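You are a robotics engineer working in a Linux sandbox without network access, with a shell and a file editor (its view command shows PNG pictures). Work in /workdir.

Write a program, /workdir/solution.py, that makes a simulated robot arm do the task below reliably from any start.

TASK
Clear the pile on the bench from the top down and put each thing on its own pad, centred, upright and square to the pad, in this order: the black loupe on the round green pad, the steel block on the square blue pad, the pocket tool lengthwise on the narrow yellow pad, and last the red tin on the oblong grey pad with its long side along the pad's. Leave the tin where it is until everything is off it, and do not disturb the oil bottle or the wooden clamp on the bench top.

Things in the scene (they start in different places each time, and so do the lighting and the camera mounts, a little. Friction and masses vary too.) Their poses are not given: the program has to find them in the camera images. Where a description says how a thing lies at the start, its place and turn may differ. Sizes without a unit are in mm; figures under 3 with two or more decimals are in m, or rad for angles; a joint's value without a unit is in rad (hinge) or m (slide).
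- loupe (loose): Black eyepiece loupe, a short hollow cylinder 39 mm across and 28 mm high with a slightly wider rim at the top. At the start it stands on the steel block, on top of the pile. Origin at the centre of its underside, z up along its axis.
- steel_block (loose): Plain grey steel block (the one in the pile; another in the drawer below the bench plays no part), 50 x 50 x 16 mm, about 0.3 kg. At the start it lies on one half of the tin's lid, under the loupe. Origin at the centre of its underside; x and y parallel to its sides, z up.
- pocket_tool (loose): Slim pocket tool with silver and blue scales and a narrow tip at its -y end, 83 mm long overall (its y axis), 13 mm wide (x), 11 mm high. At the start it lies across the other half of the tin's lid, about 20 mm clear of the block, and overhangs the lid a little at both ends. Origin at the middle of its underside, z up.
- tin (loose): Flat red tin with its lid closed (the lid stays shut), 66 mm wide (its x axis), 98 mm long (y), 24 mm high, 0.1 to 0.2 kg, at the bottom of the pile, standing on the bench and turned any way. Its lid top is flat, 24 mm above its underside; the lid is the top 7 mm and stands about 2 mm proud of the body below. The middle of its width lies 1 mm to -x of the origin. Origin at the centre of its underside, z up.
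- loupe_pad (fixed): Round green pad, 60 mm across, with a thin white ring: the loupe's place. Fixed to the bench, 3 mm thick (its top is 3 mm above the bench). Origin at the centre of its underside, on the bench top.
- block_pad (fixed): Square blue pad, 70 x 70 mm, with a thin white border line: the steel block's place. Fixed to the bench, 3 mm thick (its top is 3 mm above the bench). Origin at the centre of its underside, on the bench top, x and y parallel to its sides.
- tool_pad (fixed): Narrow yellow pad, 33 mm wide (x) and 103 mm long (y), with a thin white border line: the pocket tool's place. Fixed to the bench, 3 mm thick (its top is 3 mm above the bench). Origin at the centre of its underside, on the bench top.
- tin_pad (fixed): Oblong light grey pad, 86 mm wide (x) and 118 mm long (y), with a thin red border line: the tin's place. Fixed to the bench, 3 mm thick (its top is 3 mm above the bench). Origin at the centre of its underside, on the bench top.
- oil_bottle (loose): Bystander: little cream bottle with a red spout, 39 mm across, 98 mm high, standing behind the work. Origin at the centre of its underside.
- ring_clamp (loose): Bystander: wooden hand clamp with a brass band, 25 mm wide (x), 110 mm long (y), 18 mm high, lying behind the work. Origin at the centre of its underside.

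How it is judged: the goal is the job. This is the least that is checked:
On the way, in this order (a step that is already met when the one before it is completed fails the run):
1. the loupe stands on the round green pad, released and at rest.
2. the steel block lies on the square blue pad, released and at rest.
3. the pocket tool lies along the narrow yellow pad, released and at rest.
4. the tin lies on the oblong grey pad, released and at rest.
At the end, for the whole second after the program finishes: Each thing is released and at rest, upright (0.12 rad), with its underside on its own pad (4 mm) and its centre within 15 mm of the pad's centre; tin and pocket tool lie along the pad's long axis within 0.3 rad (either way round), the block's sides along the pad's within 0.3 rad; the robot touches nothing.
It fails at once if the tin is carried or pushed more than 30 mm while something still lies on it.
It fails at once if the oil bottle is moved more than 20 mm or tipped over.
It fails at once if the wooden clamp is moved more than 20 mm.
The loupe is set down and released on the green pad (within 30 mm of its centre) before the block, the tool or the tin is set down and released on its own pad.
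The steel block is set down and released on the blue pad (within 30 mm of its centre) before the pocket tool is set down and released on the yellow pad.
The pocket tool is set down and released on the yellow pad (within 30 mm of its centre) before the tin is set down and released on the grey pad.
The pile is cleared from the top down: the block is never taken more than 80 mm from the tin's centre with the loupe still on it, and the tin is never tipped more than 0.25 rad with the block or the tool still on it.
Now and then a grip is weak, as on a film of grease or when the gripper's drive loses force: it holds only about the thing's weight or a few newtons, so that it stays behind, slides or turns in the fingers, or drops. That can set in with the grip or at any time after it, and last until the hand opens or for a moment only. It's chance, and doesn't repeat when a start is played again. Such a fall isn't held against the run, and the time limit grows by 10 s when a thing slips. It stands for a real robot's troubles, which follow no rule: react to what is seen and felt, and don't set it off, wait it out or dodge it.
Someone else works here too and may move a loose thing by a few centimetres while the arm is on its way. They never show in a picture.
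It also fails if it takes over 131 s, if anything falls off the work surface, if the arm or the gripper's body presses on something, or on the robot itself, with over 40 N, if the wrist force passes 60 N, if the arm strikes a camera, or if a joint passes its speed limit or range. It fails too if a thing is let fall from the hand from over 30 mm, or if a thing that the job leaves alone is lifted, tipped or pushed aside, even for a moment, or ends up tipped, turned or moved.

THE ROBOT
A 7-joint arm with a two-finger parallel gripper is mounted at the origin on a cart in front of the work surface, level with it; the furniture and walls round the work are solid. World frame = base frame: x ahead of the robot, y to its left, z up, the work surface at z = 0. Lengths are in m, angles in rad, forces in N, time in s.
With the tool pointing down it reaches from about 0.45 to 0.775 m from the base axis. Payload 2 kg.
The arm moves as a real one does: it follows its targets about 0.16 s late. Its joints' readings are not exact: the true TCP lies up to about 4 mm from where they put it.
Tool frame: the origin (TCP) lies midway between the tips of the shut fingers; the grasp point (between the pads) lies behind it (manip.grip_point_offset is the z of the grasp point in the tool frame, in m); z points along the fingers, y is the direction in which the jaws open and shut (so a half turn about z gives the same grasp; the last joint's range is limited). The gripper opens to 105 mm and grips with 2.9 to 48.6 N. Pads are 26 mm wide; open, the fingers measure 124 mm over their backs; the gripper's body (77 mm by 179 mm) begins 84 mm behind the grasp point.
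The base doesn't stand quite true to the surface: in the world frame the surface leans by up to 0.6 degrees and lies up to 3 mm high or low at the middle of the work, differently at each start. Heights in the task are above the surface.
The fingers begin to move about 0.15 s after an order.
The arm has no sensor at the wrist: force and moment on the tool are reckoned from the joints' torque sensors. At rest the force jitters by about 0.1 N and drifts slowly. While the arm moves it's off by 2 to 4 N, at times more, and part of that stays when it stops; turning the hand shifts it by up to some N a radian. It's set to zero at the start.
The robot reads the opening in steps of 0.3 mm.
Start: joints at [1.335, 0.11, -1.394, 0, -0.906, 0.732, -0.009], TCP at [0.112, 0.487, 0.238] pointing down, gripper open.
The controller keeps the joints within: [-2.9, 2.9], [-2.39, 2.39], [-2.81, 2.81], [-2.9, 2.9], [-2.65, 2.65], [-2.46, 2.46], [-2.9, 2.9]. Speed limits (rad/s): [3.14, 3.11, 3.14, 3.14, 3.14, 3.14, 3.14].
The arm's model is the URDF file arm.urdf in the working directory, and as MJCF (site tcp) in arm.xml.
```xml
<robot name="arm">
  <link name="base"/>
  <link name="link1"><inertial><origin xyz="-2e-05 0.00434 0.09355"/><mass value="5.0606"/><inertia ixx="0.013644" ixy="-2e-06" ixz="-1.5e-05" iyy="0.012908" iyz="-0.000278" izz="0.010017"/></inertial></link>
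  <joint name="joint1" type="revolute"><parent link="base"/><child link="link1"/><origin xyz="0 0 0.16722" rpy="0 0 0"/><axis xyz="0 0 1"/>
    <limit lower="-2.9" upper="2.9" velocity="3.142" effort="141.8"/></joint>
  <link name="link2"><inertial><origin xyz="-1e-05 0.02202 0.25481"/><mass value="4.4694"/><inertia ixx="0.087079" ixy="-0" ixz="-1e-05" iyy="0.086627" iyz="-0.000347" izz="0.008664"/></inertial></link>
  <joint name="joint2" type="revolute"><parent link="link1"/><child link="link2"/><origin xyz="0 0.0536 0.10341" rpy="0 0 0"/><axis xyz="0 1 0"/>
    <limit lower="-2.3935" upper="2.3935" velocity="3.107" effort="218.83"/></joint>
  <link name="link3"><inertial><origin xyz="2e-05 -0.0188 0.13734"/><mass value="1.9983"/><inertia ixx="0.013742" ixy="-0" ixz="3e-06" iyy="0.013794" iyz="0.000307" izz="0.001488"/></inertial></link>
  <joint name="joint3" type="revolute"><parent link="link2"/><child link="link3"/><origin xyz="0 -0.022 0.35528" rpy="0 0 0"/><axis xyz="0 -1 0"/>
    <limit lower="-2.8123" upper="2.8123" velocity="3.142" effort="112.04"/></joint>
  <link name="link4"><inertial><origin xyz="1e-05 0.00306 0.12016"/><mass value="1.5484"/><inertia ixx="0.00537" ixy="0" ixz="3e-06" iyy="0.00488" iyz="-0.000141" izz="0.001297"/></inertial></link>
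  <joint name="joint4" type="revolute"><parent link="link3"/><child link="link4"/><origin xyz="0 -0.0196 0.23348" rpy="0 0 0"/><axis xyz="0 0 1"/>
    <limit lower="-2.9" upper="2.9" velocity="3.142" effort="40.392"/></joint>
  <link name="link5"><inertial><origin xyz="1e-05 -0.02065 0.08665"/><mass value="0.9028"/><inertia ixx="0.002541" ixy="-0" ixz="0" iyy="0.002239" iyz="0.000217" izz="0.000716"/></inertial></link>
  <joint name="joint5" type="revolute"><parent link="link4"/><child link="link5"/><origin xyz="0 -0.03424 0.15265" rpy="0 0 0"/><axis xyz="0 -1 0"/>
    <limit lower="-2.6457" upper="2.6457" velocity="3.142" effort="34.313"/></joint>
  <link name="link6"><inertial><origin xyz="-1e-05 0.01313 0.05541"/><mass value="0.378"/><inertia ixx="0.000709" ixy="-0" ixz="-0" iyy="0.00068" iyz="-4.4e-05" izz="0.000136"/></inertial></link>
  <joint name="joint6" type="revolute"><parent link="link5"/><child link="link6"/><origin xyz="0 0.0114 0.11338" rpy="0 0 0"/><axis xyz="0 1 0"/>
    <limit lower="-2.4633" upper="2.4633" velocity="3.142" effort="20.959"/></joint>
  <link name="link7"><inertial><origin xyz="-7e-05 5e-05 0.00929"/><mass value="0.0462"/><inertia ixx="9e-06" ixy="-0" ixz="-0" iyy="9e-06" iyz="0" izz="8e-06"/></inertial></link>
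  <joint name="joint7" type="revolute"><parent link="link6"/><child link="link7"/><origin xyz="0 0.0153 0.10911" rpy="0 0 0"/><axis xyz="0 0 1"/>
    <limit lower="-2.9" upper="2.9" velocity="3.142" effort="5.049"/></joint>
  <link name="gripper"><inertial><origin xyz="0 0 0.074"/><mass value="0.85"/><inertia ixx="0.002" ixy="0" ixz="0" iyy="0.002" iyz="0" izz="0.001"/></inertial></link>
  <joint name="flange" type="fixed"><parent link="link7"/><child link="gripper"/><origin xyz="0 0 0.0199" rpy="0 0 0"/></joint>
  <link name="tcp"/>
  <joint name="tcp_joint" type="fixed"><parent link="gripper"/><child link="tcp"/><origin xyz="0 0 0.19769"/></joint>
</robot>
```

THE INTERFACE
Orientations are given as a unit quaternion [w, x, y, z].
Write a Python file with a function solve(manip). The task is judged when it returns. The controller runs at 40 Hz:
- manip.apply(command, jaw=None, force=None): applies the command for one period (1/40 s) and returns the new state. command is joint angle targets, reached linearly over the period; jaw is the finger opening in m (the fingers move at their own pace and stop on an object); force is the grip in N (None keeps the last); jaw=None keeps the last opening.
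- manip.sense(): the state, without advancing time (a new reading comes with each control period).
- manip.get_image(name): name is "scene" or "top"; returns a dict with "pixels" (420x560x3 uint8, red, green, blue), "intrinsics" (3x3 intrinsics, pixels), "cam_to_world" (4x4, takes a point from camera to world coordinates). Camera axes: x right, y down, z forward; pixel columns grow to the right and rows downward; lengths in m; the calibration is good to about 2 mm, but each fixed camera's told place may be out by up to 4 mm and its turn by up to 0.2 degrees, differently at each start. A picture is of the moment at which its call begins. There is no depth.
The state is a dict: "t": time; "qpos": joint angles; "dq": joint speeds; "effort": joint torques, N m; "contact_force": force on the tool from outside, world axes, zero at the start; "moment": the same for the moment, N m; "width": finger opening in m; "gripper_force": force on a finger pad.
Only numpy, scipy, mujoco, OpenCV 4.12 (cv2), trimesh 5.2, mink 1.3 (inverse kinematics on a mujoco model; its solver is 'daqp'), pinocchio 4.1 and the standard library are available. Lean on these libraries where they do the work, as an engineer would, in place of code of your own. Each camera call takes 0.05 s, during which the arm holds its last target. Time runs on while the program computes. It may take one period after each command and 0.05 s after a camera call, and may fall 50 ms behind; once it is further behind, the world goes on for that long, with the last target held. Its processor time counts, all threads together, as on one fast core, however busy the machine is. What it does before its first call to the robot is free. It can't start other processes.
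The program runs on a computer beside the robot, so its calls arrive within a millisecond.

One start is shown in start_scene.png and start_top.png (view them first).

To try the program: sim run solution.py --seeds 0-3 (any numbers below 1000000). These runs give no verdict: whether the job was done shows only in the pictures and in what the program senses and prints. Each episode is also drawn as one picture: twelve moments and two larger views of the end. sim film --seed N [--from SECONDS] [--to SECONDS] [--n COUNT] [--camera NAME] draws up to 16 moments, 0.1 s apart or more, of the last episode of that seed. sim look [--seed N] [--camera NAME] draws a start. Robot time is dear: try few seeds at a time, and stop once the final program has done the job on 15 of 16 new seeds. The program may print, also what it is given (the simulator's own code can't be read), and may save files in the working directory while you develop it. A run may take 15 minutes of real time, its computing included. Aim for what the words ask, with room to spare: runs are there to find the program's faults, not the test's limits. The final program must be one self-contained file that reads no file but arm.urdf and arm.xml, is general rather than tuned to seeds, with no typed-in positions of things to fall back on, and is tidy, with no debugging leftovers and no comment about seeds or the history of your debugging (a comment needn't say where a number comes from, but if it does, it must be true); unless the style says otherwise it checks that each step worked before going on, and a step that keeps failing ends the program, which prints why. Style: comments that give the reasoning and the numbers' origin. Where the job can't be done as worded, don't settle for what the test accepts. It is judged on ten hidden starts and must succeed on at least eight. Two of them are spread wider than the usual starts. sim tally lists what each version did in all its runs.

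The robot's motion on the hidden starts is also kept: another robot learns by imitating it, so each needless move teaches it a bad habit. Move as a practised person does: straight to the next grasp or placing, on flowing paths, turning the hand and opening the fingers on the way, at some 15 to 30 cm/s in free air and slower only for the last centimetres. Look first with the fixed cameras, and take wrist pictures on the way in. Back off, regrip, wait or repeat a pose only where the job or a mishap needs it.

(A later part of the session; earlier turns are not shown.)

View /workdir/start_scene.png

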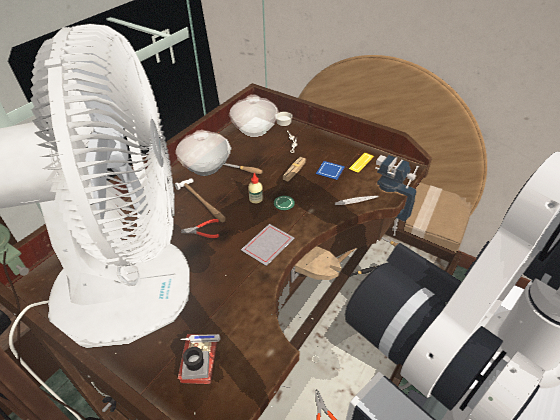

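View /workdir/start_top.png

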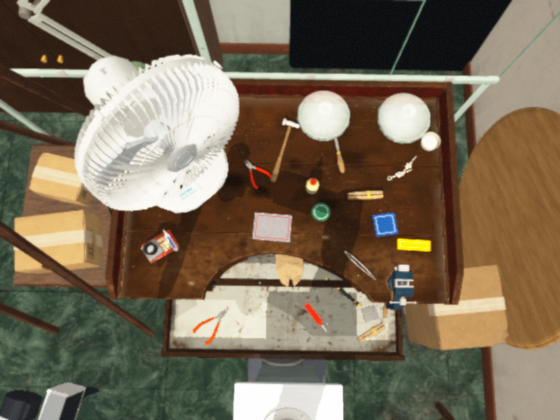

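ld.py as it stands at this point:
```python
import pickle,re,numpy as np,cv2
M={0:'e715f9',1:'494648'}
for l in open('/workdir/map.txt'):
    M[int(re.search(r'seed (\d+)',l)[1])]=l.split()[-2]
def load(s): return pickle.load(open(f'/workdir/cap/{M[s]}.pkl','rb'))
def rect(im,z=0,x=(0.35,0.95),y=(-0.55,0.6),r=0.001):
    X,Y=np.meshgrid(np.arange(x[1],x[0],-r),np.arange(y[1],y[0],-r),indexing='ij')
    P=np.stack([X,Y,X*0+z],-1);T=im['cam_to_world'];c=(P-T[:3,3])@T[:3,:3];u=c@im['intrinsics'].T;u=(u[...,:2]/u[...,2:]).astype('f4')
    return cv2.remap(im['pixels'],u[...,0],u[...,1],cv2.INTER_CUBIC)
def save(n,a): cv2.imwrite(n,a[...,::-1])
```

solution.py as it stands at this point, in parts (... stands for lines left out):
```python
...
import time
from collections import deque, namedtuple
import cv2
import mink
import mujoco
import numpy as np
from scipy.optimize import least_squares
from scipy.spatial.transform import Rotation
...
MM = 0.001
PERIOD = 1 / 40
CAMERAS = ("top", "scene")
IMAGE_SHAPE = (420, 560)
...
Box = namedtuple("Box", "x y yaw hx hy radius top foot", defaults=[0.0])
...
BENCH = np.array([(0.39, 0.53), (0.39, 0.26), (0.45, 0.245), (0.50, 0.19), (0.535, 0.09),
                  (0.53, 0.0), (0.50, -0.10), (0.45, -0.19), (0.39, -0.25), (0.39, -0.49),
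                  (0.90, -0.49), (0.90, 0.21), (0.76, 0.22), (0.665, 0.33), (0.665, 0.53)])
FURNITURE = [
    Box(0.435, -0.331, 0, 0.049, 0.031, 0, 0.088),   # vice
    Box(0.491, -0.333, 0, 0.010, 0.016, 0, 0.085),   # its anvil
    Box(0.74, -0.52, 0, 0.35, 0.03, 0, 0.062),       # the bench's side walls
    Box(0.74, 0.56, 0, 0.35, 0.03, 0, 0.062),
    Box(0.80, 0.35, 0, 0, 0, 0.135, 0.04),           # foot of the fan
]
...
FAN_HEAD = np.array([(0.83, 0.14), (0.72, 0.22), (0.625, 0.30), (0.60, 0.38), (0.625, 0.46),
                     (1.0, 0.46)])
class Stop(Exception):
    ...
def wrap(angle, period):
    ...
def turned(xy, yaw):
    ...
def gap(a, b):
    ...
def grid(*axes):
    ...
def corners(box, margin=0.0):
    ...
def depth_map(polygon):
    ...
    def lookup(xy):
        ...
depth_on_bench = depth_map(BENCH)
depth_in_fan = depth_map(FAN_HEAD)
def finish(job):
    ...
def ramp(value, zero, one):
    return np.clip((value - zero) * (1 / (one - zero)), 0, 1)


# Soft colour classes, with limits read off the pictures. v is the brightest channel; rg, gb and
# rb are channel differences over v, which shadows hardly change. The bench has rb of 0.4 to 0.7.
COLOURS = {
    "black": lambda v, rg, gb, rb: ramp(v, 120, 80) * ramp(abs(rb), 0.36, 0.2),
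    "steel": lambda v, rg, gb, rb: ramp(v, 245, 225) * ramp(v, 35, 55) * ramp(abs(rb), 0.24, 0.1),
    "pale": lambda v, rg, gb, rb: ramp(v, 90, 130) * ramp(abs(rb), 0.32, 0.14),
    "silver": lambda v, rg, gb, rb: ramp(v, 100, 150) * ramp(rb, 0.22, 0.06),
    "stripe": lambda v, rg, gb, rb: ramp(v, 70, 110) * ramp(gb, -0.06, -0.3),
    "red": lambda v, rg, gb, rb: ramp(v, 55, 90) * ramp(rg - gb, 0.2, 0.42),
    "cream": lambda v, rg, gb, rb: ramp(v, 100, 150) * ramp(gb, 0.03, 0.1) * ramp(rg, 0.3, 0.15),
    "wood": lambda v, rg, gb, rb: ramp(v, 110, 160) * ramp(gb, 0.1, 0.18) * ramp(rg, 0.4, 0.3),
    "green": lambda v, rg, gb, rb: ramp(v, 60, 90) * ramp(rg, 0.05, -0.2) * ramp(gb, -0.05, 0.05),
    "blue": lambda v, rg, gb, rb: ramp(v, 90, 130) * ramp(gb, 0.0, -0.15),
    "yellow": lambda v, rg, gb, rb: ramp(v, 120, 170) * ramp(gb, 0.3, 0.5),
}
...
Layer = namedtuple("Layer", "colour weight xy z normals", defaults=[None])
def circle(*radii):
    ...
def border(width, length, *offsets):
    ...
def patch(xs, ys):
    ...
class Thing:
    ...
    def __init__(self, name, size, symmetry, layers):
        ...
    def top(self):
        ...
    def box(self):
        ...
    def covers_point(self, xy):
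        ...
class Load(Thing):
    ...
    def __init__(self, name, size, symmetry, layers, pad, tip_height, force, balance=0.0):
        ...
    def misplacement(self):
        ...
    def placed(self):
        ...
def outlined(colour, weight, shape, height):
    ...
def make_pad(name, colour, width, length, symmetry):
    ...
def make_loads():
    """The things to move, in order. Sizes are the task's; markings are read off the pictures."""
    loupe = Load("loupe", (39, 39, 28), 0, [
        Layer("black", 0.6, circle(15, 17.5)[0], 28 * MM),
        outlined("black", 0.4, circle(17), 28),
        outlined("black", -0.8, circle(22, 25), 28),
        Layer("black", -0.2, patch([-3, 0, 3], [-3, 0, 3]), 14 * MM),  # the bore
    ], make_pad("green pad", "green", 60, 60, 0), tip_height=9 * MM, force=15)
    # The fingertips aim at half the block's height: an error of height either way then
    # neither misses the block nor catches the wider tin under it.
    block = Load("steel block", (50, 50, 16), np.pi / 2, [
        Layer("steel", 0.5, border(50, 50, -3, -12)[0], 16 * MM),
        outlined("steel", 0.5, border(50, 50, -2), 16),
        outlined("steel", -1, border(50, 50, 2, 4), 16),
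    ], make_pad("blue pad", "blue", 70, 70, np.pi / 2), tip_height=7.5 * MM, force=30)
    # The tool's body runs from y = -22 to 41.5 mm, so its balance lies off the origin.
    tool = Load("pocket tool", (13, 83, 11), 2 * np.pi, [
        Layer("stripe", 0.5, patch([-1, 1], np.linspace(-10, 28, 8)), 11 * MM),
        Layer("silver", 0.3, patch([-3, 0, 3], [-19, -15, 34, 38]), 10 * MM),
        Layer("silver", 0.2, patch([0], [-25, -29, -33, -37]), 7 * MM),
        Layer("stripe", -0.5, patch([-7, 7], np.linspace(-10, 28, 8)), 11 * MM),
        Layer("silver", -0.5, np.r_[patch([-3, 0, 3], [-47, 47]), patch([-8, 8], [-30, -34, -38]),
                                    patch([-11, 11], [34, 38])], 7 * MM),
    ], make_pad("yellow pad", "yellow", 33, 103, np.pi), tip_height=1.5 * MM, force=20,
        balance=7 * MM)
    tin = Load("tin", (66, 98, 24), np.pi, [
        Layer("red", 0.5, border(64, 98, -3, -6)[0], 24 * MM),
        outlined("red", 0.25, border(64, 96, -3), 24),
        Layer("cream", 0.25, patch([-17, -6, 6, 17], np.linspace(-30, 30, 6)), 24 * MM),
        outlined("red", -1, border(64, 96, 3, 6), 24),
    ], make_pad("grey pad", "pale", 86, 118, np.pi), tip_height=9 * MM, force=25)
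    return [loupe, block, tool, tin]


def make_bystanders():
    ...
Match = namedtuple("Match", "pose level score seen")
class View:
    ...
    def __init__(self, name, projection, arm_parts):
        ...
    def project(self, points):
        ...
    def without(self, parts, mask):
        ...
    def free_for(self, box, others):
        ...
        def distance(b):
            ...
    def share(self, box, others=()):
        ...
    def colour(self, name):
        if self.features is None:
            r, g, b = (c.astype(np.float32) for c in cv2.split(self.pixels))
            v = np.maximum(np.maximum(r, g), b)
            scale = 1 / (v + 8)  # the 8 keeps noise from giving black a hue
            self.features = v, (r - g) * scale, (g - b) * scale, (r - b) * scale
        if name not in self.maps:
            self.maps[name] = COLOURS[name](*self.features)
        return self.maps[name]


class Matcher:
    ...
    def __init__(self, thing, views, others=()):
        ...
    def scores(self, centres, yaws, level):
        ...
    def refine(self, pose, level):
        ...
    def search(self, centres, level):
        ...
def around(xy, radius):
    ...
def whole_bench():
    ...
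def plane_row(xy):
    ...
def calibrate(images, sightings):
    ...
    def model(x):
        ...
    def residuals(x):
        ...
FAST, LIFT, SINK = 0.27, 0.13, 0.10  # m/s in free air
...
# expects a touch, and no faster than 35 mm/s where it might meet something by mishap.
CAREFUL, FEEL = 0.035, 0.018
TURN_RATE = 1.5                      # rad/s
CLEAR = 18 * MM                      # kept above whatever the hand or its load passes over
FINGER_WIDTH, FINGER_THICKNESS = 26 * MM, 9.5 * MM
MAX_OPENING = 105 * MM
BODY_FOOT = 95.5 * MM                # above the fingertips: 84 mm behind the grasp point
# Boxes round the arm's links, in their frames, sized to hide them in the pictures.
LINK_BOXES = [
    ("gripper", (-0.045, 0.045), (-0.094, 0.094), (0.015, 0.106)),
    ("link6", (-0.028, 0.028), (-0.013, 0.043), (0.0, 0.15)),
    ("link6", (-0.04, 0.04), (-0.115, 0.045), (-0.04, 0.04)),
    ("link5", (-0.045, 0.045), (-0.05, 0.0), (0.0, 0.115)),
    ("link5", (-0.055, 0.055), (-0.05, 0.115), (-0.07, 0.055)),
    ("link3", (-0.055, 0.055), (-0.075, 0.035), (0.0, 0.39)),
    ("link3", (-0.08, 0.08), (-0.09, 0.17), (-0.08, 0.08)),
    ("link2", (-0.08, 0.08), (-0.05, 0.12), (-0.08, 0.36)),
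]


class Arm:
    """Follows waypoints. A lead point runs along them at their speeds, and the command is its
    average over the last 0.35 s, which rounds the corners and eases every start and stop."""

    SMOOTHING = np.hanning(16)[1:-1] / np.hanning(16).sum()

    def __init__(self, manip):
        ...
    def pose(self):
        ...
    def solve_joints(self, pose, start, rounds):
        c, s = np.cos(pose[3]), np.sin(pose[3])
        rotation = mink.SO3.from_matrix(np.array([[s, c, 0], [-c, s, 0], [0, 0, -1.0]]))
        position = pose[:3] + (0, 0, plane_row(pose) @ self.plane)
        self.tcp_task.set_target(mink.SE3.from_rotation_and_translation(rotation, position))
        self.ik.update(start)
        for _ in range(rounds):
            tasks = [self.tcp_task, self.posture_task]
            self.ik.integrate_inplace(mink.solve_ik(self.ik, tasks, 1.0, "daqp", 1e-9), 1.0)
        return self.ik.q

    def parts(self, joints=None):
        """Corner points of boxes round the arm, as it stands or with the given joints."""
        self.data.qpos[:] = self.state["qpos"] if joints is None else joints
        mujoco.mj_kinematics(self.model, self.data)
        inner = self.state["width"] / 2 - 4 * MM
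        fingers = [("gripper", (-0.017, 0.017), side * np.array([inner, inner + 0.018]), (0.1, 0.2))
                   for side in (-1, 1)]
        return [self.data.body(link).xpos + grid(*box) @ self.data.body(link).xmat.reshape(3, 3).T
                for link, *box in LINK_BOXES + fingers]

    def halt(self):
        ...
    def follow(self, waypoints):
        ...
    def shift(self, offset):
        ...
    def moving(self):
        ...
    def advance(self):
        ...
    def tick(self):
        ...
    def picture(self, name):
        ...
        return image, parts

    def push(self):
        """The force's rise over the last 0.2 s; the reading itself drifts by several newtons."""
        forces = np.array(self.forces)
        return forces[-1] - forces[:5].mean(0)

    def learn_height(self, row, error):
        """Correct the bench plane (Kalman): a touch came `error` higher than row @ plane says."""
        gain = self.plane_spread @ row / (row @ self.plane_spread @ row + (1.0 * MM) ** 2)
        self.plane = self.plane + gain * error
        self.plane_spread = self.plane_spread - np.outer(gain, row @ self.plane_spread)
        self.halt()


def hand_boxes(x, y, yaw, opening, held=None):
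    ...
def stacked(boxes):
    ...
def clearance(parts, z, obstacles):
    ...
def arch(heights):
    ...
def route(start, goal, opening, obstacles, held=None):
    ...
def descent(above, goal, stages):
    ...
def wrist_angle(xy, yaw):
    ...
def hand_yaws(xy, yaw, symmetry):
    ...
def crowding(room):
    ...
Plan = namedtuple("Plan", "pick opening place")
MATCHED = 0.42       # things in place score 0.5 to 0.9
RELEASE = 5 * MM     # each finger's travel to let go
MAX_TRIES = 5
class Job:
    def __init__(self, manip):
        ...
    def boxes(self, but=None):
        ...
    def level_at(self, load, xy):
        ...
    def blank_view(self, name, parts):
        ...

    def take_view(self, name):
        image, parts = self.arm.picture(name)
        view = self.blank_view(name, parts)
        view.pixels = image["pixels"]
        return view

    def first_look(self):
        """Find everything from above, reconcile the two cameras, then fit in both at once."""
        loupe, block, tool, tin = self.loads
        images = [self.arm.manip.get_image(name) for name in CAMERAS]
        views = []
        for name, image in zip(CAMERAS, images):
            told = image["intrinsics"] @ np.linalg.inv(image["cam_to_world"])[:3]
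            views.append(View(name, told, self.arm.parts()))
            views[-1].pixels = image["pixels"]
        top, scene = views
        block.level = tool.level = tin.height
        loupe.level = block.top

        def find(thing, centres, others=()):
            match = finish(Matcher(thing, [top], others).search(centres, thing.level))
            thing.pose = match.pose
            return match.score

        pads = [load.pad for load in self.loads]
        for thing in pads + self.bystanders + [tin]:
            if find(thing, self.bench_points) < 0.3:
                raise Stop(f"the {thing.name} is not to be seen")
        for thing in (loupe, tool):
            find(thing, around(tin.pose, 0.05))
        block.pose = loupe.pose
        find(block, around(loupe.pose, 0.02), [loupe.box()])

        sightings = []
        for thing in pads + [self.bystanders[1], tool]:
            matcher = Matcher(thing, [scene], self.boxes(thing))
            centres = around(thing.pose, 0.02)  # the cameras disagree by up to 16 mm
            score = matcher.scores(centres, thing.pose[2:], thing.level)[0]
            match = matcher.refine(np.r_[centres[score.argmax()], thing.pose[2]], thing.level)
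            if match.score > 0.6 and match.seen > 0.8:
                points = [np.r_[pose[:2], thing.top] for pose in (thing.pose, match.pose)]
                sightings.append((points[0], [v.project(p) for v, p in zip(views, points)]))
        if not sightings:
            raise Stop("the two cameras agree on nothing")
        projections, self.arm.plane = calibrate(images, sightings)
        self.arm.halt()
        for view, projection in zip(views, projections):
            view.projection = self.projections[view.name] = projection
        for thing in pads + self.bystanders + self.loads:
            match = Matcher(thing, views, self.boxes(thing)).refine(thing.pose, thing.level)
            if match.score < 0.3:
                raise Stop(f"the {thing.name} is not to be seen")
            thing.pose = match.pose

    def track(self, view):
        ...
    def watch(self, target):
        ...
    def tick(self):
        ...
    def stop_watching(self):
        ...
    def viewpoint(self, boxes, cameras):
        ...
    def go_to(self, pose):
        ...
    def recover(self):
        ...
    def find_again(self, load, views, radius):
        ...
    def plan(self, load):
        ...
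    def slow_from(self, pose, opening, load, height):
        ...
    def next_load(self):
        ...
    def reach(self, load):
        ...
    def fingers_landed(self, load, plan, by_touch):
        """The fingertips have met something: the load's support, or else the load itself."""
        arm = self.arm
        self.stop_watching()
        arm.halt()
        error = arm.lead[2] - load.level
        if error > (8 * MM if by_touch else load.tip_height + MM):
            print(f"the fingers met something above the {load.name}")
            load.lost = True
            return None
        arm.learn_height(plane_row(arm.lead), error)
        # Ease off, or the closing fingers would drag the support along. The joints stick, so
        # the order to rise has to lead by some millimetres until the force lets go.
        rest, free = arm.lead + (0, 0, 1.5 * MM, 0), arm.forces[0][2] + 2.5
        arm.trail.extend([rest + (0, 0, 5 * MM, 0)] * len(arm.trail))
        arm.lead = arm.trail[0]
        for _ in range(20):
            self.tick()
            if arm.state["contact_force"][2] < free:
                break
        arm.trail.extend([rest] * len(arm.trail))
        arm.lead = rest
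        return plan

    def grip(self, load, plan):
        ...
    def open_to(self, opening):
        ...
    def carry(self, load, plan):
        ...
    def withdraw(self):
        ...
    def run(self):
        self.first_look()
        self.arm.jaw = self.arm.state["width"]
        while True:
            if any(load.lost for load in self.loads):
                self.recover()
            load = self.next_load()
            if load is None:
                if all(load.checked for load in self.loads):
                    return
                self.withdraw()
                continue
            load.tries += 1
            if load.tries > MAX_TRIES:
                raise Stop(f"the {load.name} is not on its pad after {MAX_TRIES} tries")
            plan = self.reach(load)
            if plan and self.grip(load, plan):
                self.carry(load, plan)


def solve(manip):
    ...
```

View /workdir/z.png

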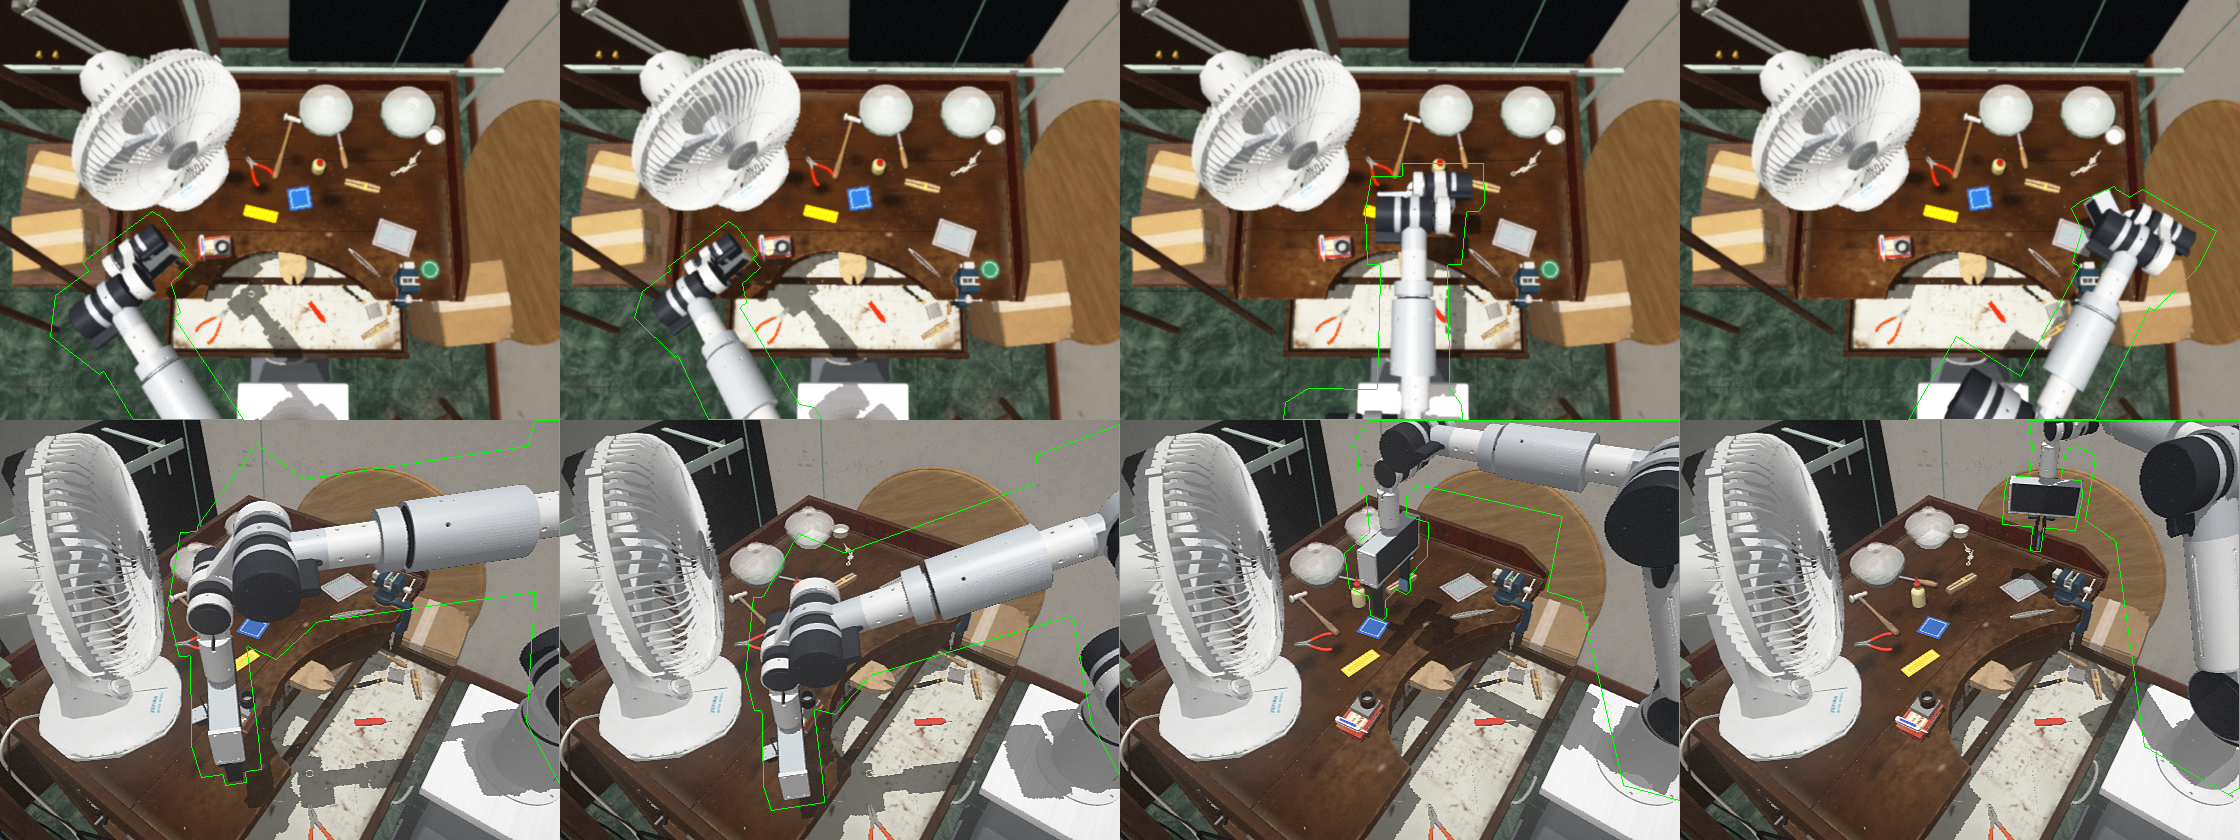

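```bash
cd /workdir; cat > ed.py <<'E'
class Ed:
    def __enter__(s): s.t=open('/workdir/solution.py').read(); return s
    def __exit__(s,e,*a):
        if e is None: open('/workdir/solution.py','w').write(s.t)
    def rep(s,a,b):
        assert s.t.count(a)==1,(a,s.t.count(a)); s.t=s.t.replace(a,b)
    def span(s,a,b,new):
        assert s.t.count(a)==1,(a,s.t.count(a))
        i=s.t.index(a);j=s.t.index(b,i);s.t=s.t[:i]+new+s.t[j:]
E
python - <<'E'
from ed import Ed
with Ed() as e:
    e.span('# Boxes round the arm','class Arm:','''

def cylinder(axis, centre, start, end, radius):
    """Points whose hull is a cylinder along the y (1) or z (2) axis; sizes in mm."""
    across = circle(radius)[0] + (0, centre * MM)
    return np.vstack([np.insert(across, axis, along * MM, axis=1) for along in (start, end)])


# Hulls round the arm's links, in their frames, sized to hide them in the pictures.
LINK_HULLS = [
    ("gripper", grid((-42, 42), (-93, 93), (15, 105)) * MM),
    ("link6", cylinder(2, 15, 0, 150, 28)),
    ("link6", cylinder(1, 0, -105, 45, 35)),
    ("link5", cylinder(2, -22, 0, 115, 35)),
    ("link5", cylinder(1, 0, -45, 110, 45)),
    ("link5", cylinder(1, -35, 60, 110, 30)),
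    ("link4", cylinder(2, 0, 0, 150, 36)),
    ("link3", cylinder(2, -20, 0, 250, 46)),
    ("link3", cylinder(1, 0, -70, 160, 70)),
    ("link2", cylinder(2, 30, -60, 360, 70)),
]


''')
    e.span('        inner = self.state','    def halt','''        finger = grid((-17, 17), (-4, 14), (100, 201)) * MM + (0, self.state["width"] / 2, 0)
        hulls = LINK_HULLS + [("gripper", finger), ("gripper", finger * (1, -1, 1))]
        bodies = [(self.data.body(link), points) for link, points in hulls]
        return [body.xpos + points @ body.xmat.reshape(3, 3).T for body, points in bodies]

''')
    e.rep('''            r, g, b = (c.astype(np.float32) for c in cv2.split(self.pixels))
''','''            pixels = self.pixels
            if self.name == "top":  # its lens is soft: undo some of the blur
                pixels = cv2.addWeighted(pixels, 2, cv2.GaussianBlur(pixels, (0, 0), 1.0), -1, 0)
            r, g, b = (c.astype(np.float32) for c in cv2.split(pixels))
''')
    e.rep('''Layer("cream", 0.25, patch''','''Layer("light", 0.25, patch''')
    e.rep('''    "wood":''','''    "light": lambda v, rg, gb, rb: ramp(v, 100, 150) * ramp(rg, 0.3, 0.15),
    "wood":''')
    e.rep('ramp(v, 120, 80) * ramp(abs(rb), 0.36, 0.2)','ramp(v, 110, 65) * ramp(abs(rb), 0.32, 0.16)')
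    e.rep('''Layer("black", -0.2, patch([-3, 0, 3], [-3, 0, 3]), 14 * MM),  # the bore''','''Layer("black", -0.15, circle(2, 6)[0], 14 * MM),  # the bore''')
    e.rep('outlined("black", -0.8, circle(22, 25), 28)','outlined("black", -0.85, circle(21, 23.5), 28)')
    e.rep('outlined("black", 0.4, circle(17), 28)','outlined("black", 0.4, circle(16.5), 28)')
E
python t2.py
cat > hook.py <<'E'

# ---- development logging
import pickle, os
def solve(manip, _solve=solve):
    L={'tick':[],'views':[],'ev':[]};J=[]
    def T(): return J[0].arm.state['t']
    def f(a): return np.array2string(np.asarray(a)*1e3,precision=0,suppress_small=True,floatmode='fixed')
    def wrapm(cls,name,pre=None,post=None):
        o=getattr(cls,name)
        def w(s,*a,**k):
            if pre: pre(s,*a)
            r=o(s,*a,**k)
            if post: post(s,r,*a)
            return r
        setattr(cls,name,w)
    wrapm(Job,'__init__',post=lambda s,r,*a:J.append(s))
    wrapm(Arm,'tick',post=lambda s,r:L['tick'].append((s.state,s.pose(),s.lead.copy(),s.jaw)))
    def snap(s): return [(t.pose.copy(),t.level,t.lost) for t in s.loads]
    wrapm(Job,'take_view',post=lambda s,v,n:L['views'].append((T(),n,v.pixels,v.projection,v.free,snap(s))))
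    def first(s,r):
        L['pads']=[l.pad.pose for l in s.loads];L['by']=[b.pose for b in s.bystanders];L['init']=snap(s)
        print('pile',f(s.loads[3].pose),'plane',f(s.arm.plane))
    wrapm(Job,'first_look',post=first)
    wrapm(Job,'grip',post=lambda s,r,l,p:print('%.1f grip %s %s w=%.1f F=%.1f pick %s open %.0f'%(T(),l.name,r,s.arm.state['width']*1e3,s.arm.state['gripper_force'],f(p.pick),p.opening*1e3)))
    wrapm(Job,'carry',post=lambda s,r,l,p:print('%.1f   put %s off %s'%(T(),f(p.place),f((l.pose-l.pad.pose)[:2]))))
    wrapm(Arm,'learn_height',post=lambda s,r,row,e:print('     touch %s err %.1f'%('abs' if row[0] else 'rel',e*1e3)))
    wrapm(Job,'recover',pre=lambda s:print('%.1f RECOVER'%T(),[t.name for t in s.loads if t.lost]),post=lambda s,r:print('%.1f found'%T(),[(f(t.pose),round(t.level*1e3)) for t in s.loads]))
    ot=Job.track
    def track(s,view):
        b=snap(s);t=T();h=s.arm.pose()
        yield from ot(s,view)
        for l,(p,lv,lost) in zip(s.loads,b):
            d=l.pose-p
            if np.hypot(*d[:2])>0.004 or abs(d[2])>.1 or l.lost!=lost: print('%.2f-%.2f %s sees %s change %s lost=%s hand %s'%(t,T(),view.name,l.name,f(d),l.lost,f(h[:3]-np.r_[p[:2],0])))
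    Job.track=track
    if 'inject' in globals(): inject(manip,J)
    try: _solve(manip)
    finally:
        import hashlib
        L['end']={c:manip.get_image(c) for c in CAMERAS};L['fin']=snap(J[0]);L['proj']=J[0].projections
        h=hashlib.md5(L['end']['top']['cam_to_world'].tobytes()).hexdigest()[:6]
        print('log',h,'t=%.1f'%T(),'views',len(L['views']));pickle.dump(L,open(f'logs/{h}.pkl','wb'))
E
mkdir -p logs; cat solution.py hook.py > dev.py; time sim run dev.py --seeds 0-2
```

View /workdir/z.png

```text
0 0.40 0.002 0.003 [-0.2 -0.3  2.2]
1 0.39 0.002 0.006 [ 0.2 -2.6  3.8]
2 0.41 0.001 0.003 [-1.  -0.2  5.5]
3 0.36 0.001 0.003 [-0.3  0.8 -1.6]
green pad [0.01 0.06 0.  ] [0.36 0.31 0.  ] [0.82 1.14 0.  ] [0.8 0. ] [0.84 0.84]
blue pad [-0.17  0.11  0.03] [0.55 0.32 0.77] [1.35 0.89 1.61] [0.67 0.77] [0.77 0.84]
yellow pad [-0.1  -0.01 -0.07] [0.61 0.39 0.42] [1.99 0.98 0.97] [0.58 0.75] [0.65 0.83]
grey pad [ 0.06  0.02 -0.01] [0.29 0.27 0.16] [0.59 0.58 0.38] [0.64 0.72] [0.74 0.83]
loupe [1.28 0.98 0.  ] [1.05 0.83 0.  ] [3.23 2.26 0.  ] [0.22 0.47] [0.63 0.6 ]
steel block [ 1.55 -0.16 -0.15] [1.08 0.92 2.  ] [3.94 2.67 4.79] [0.41 0.54] [0.59 0.72]
pocket tool [-0.14  0.43  0.06] [0.59 0.87 1.12] [1.99 3.29 2.88] [0.69 0.56] [0.81 0.81]
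tin [ 1.36 -0.53 -0.15] [1.59 1.46 1.62] [4.69 2.81 2.86] [0.69 0.38] [0.77 0.62]
oil bottle [-4.42 -2.25  0.  ] [3.73 1.8  0.  ] [17.8   4.45  0.  ] [0.61 0.6 ] [0.7  0.73]
wooden clamp [-0.27 -0.26 -0.23] [0.76 0.38 0.38] [1.86 0.98 0.85] [0.91 0.79] [0.95 0.87]
seed 0: stopped at 0.52 s: joint 7 passed its speed limit (0.52 s, 0.36 s of it while the program computed)
  peaks (forces smoothed over 0.04 s; joint_speed as a share of its limit): {'wrist_N': 0.12, 'joint_speed': 1.31}
  printed:
    pile [547. 240.  70.] plane [-0. -0.  2.]
seed 1: stopped at 0.46 s: joint 7 passed its speed limit (0.46 s, 0.3 s of it while the program computed)
  peaks (forces smoothed over 0.04 s; joint_speed as a share of its limit): {'wrist_N': 0.12, 'joint_speed': 1.31}
  printed:
    pile [ 603. -308.  239.] plane [ 0. -3.  4.]
seed 2: stopped at 0.32 s: joint 7 passed its speed limit (0.32 s, 0.16 s of it while the program computed)
  peaks (forces smoothed over 0.04 s; joint_speed as a share of its limit): {'wrist_N': 0.12, 'joint_speed': 1.31}
  printed:
    pile [ 642.  -22. 1169.] plane [-1. -0.  5.]
seed 0 drawn, picture: /workdir/pics/film_28_0.png
3 run

real	0m5.557s
user	0m0.029s
sys	0m0.000s
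```

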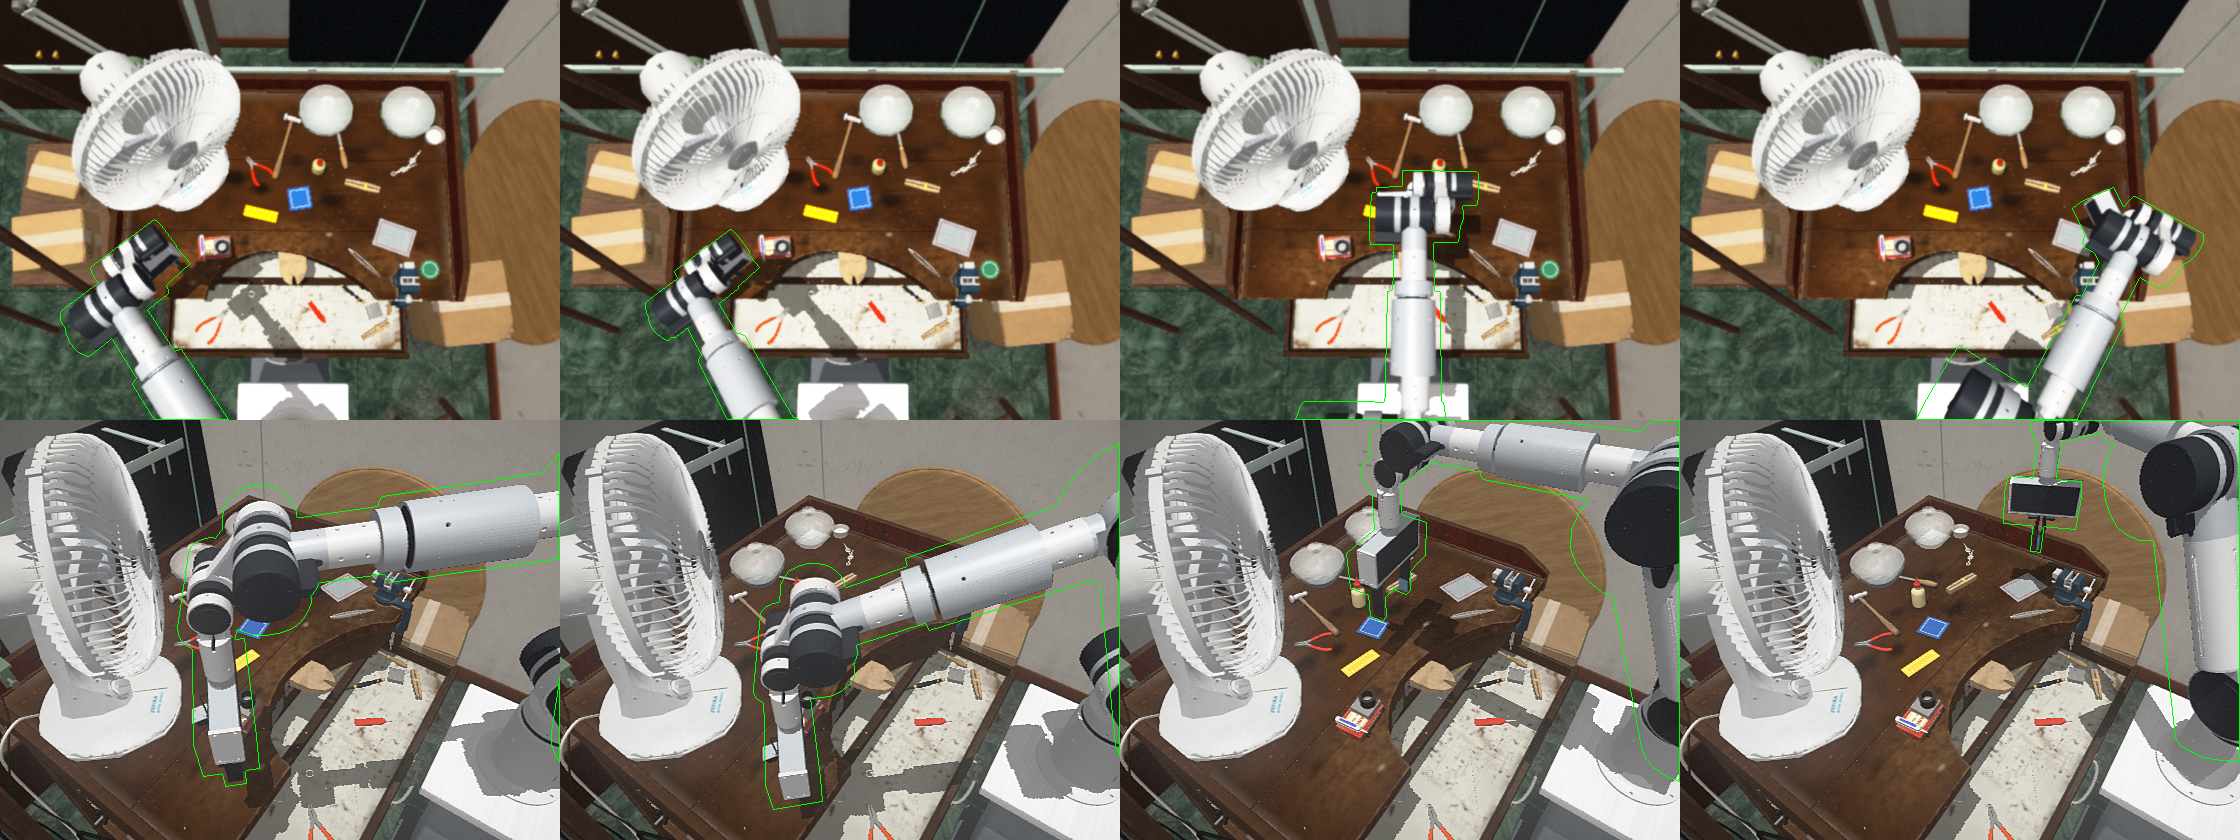

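```bash
cd /workdir; sed -i 's/\[\[s, c, 0\], \[-c, s, 0\]/[[-s, c, 0], [c, s, 0]/' solution.py
cat > t3.py <<'E'
from ld import *
from solution import *
class Fake:
    def __init__(s,d): s.d=d;s.s=dict(d['s']);s.vmax=0
    def sense(s): return s.s
    def get_image(s,n): s.s=dict(s.s,t=s.s['t']+.05);return s.d[n][0]
    def apply(s,q,j,f):
        dq=(q-s.s['qpos'])*.15;s.vmax=max(s.vmax,abs(dq).max()*40);s.s=dict(s.s,qpos=s.s['qpos']+dq,t=s.s['t']+.025,width=j);return s.s
for s in range(24):
    d=load(s);F=Fake(d);j=Job(F);j.first_look();j.arm.jaw=.105;t=j.loads[0]
    v=j.blank_view('top',j.arm.parts());v.pixels=d['top'][1]['pixels'];m=Matcher(t,[v],j.boxes(t)).refine(t.pose,t.level)
    px=v.project(np.c_[t.pose[:2]+circle(16)[0][::4],np.full(5,t.top)]).round().astype(int)
    p=j.reach(t);print(s,'%.2f %.2f'%(F.s['t'],F.vmax),p is not None,[l.lost for l in j.loads if l.lost],np.round(j.arm.joints,2),'%.2f'%m.score,v.pixels[px[:,1],px[:,0]].tolist() if m.score<.55 else '')
E
python t3.py
```

```text
0 3.25 0.72 True [] [ 0.36  0.45 -1.43  0.   -0.71  0.55  0.1 ] 0.73 
1 4.85 0.75 True [] [-0.45  0.64 -1.16  0.   -0.67  0.66  0.08] 0.68 
2 4.17 0.74 True [] [-0.06  0.66 -1.14  0.   -0.67  0.67 -0.06] 0.70 
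3 4.90 0.76 True [] [-0.49  0.66 -1.14  0.   -0.67  0.67  0.03] 0.65 
4 4.37 0.74 True [] [-0.16  0.7  -1.08  0.   -0.66  0.7   0.1 ] 0.63 
5 3.47 0.71 True [] [ 0.34  0.62 -1.2   0.   -0.68  0.65  0.07] 0.62 
6 4.95 0.75 True [] [-0.46  0.73 -1.03  0.   -0.65  0.73  0.06] 0.63 
7 2.75 0.60 True [] [ 0.71  0.56 -1.27  0.   -0.69  0.61 -0.07] 0.72 
8 4.60 0.75 True [] [-0.33  0.61 -1.21  0.   -0.68  0.64 -0.07] 0.59 
9 4.42 0.75 True [] [-0.24  0.62 -1.2   0.   -0.68  0.64  0.03] 0.66 
10 2.80 0.61 True [] [ 0.69  0.58 -1.25  0.   -0.69  0.62 -0.1 ] 0.59 
11 5.00 0.75 True [] [-0.5   0.68 -1.11  0.   -0.66  0.69  0.02] 0.68 
12 3.92 0.74 True [] [-0.01  0.5  -1.36  0.   -0.7   0.58 -0.01] 0.64 
13 3.30 0.71 True [] [ 0.4   0.57 -1.27  0.   -0.69  0.61 -0.12] 0.65 
14 3.22 0.71 True [] [ 0.43  0.56 -1.28  0.   -0.69  0.61 -0.09] 0.66 
15 4.17 0.74 True [] [-0.07  0.66 -1.14  0.   -0.67  0.67 -0.07] 0.45 [[72, 61, 55], [72, 62, 56], [81, 71, 66], [88, 79, 71], [90, 75, 66]]
16 2.77 0.63 True [] [ 0.67  0.51 -1.35  0.   -0.7   0.58 -0.12] 0.72 
17 0.20 0.02 False [True] [ 1.33  0.11 -1.4   0.   -0.91  0.73 -0.01] 0.22 [[72, 58, 50], [96, 83, 73], [81, 69, 61], [84, 71, 63], [90, 79, 74]]
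18 3.35 0.72 True [] [ 0.34  0.52 -1.33  0.   -0.7   0.59  0.08] 0.61 
19 4.60 0.75 True [] [-0.28  0.71 -1.06  0.   -0.65  0.71 -0.02] 0.68 
20 4.37 0.74 True [] [-0.22  0.59 -1.23  0.   -0.69  0.63  0.05] 0.65 
21 2.95 0.69 True [] [ 0.52  0.4  -1.5   0.   -0.72  0.52 -0.01] 0.59 
22 5.18 0.77 True [] [-0.6   0.73 -1.04  0.   -0.65  0.72 -0.08] 0.63 
23 5.15 0.75 True [] [-0.53  0.78 -0.96  0.   -0.63  0.77 -0.01] 0.68
```

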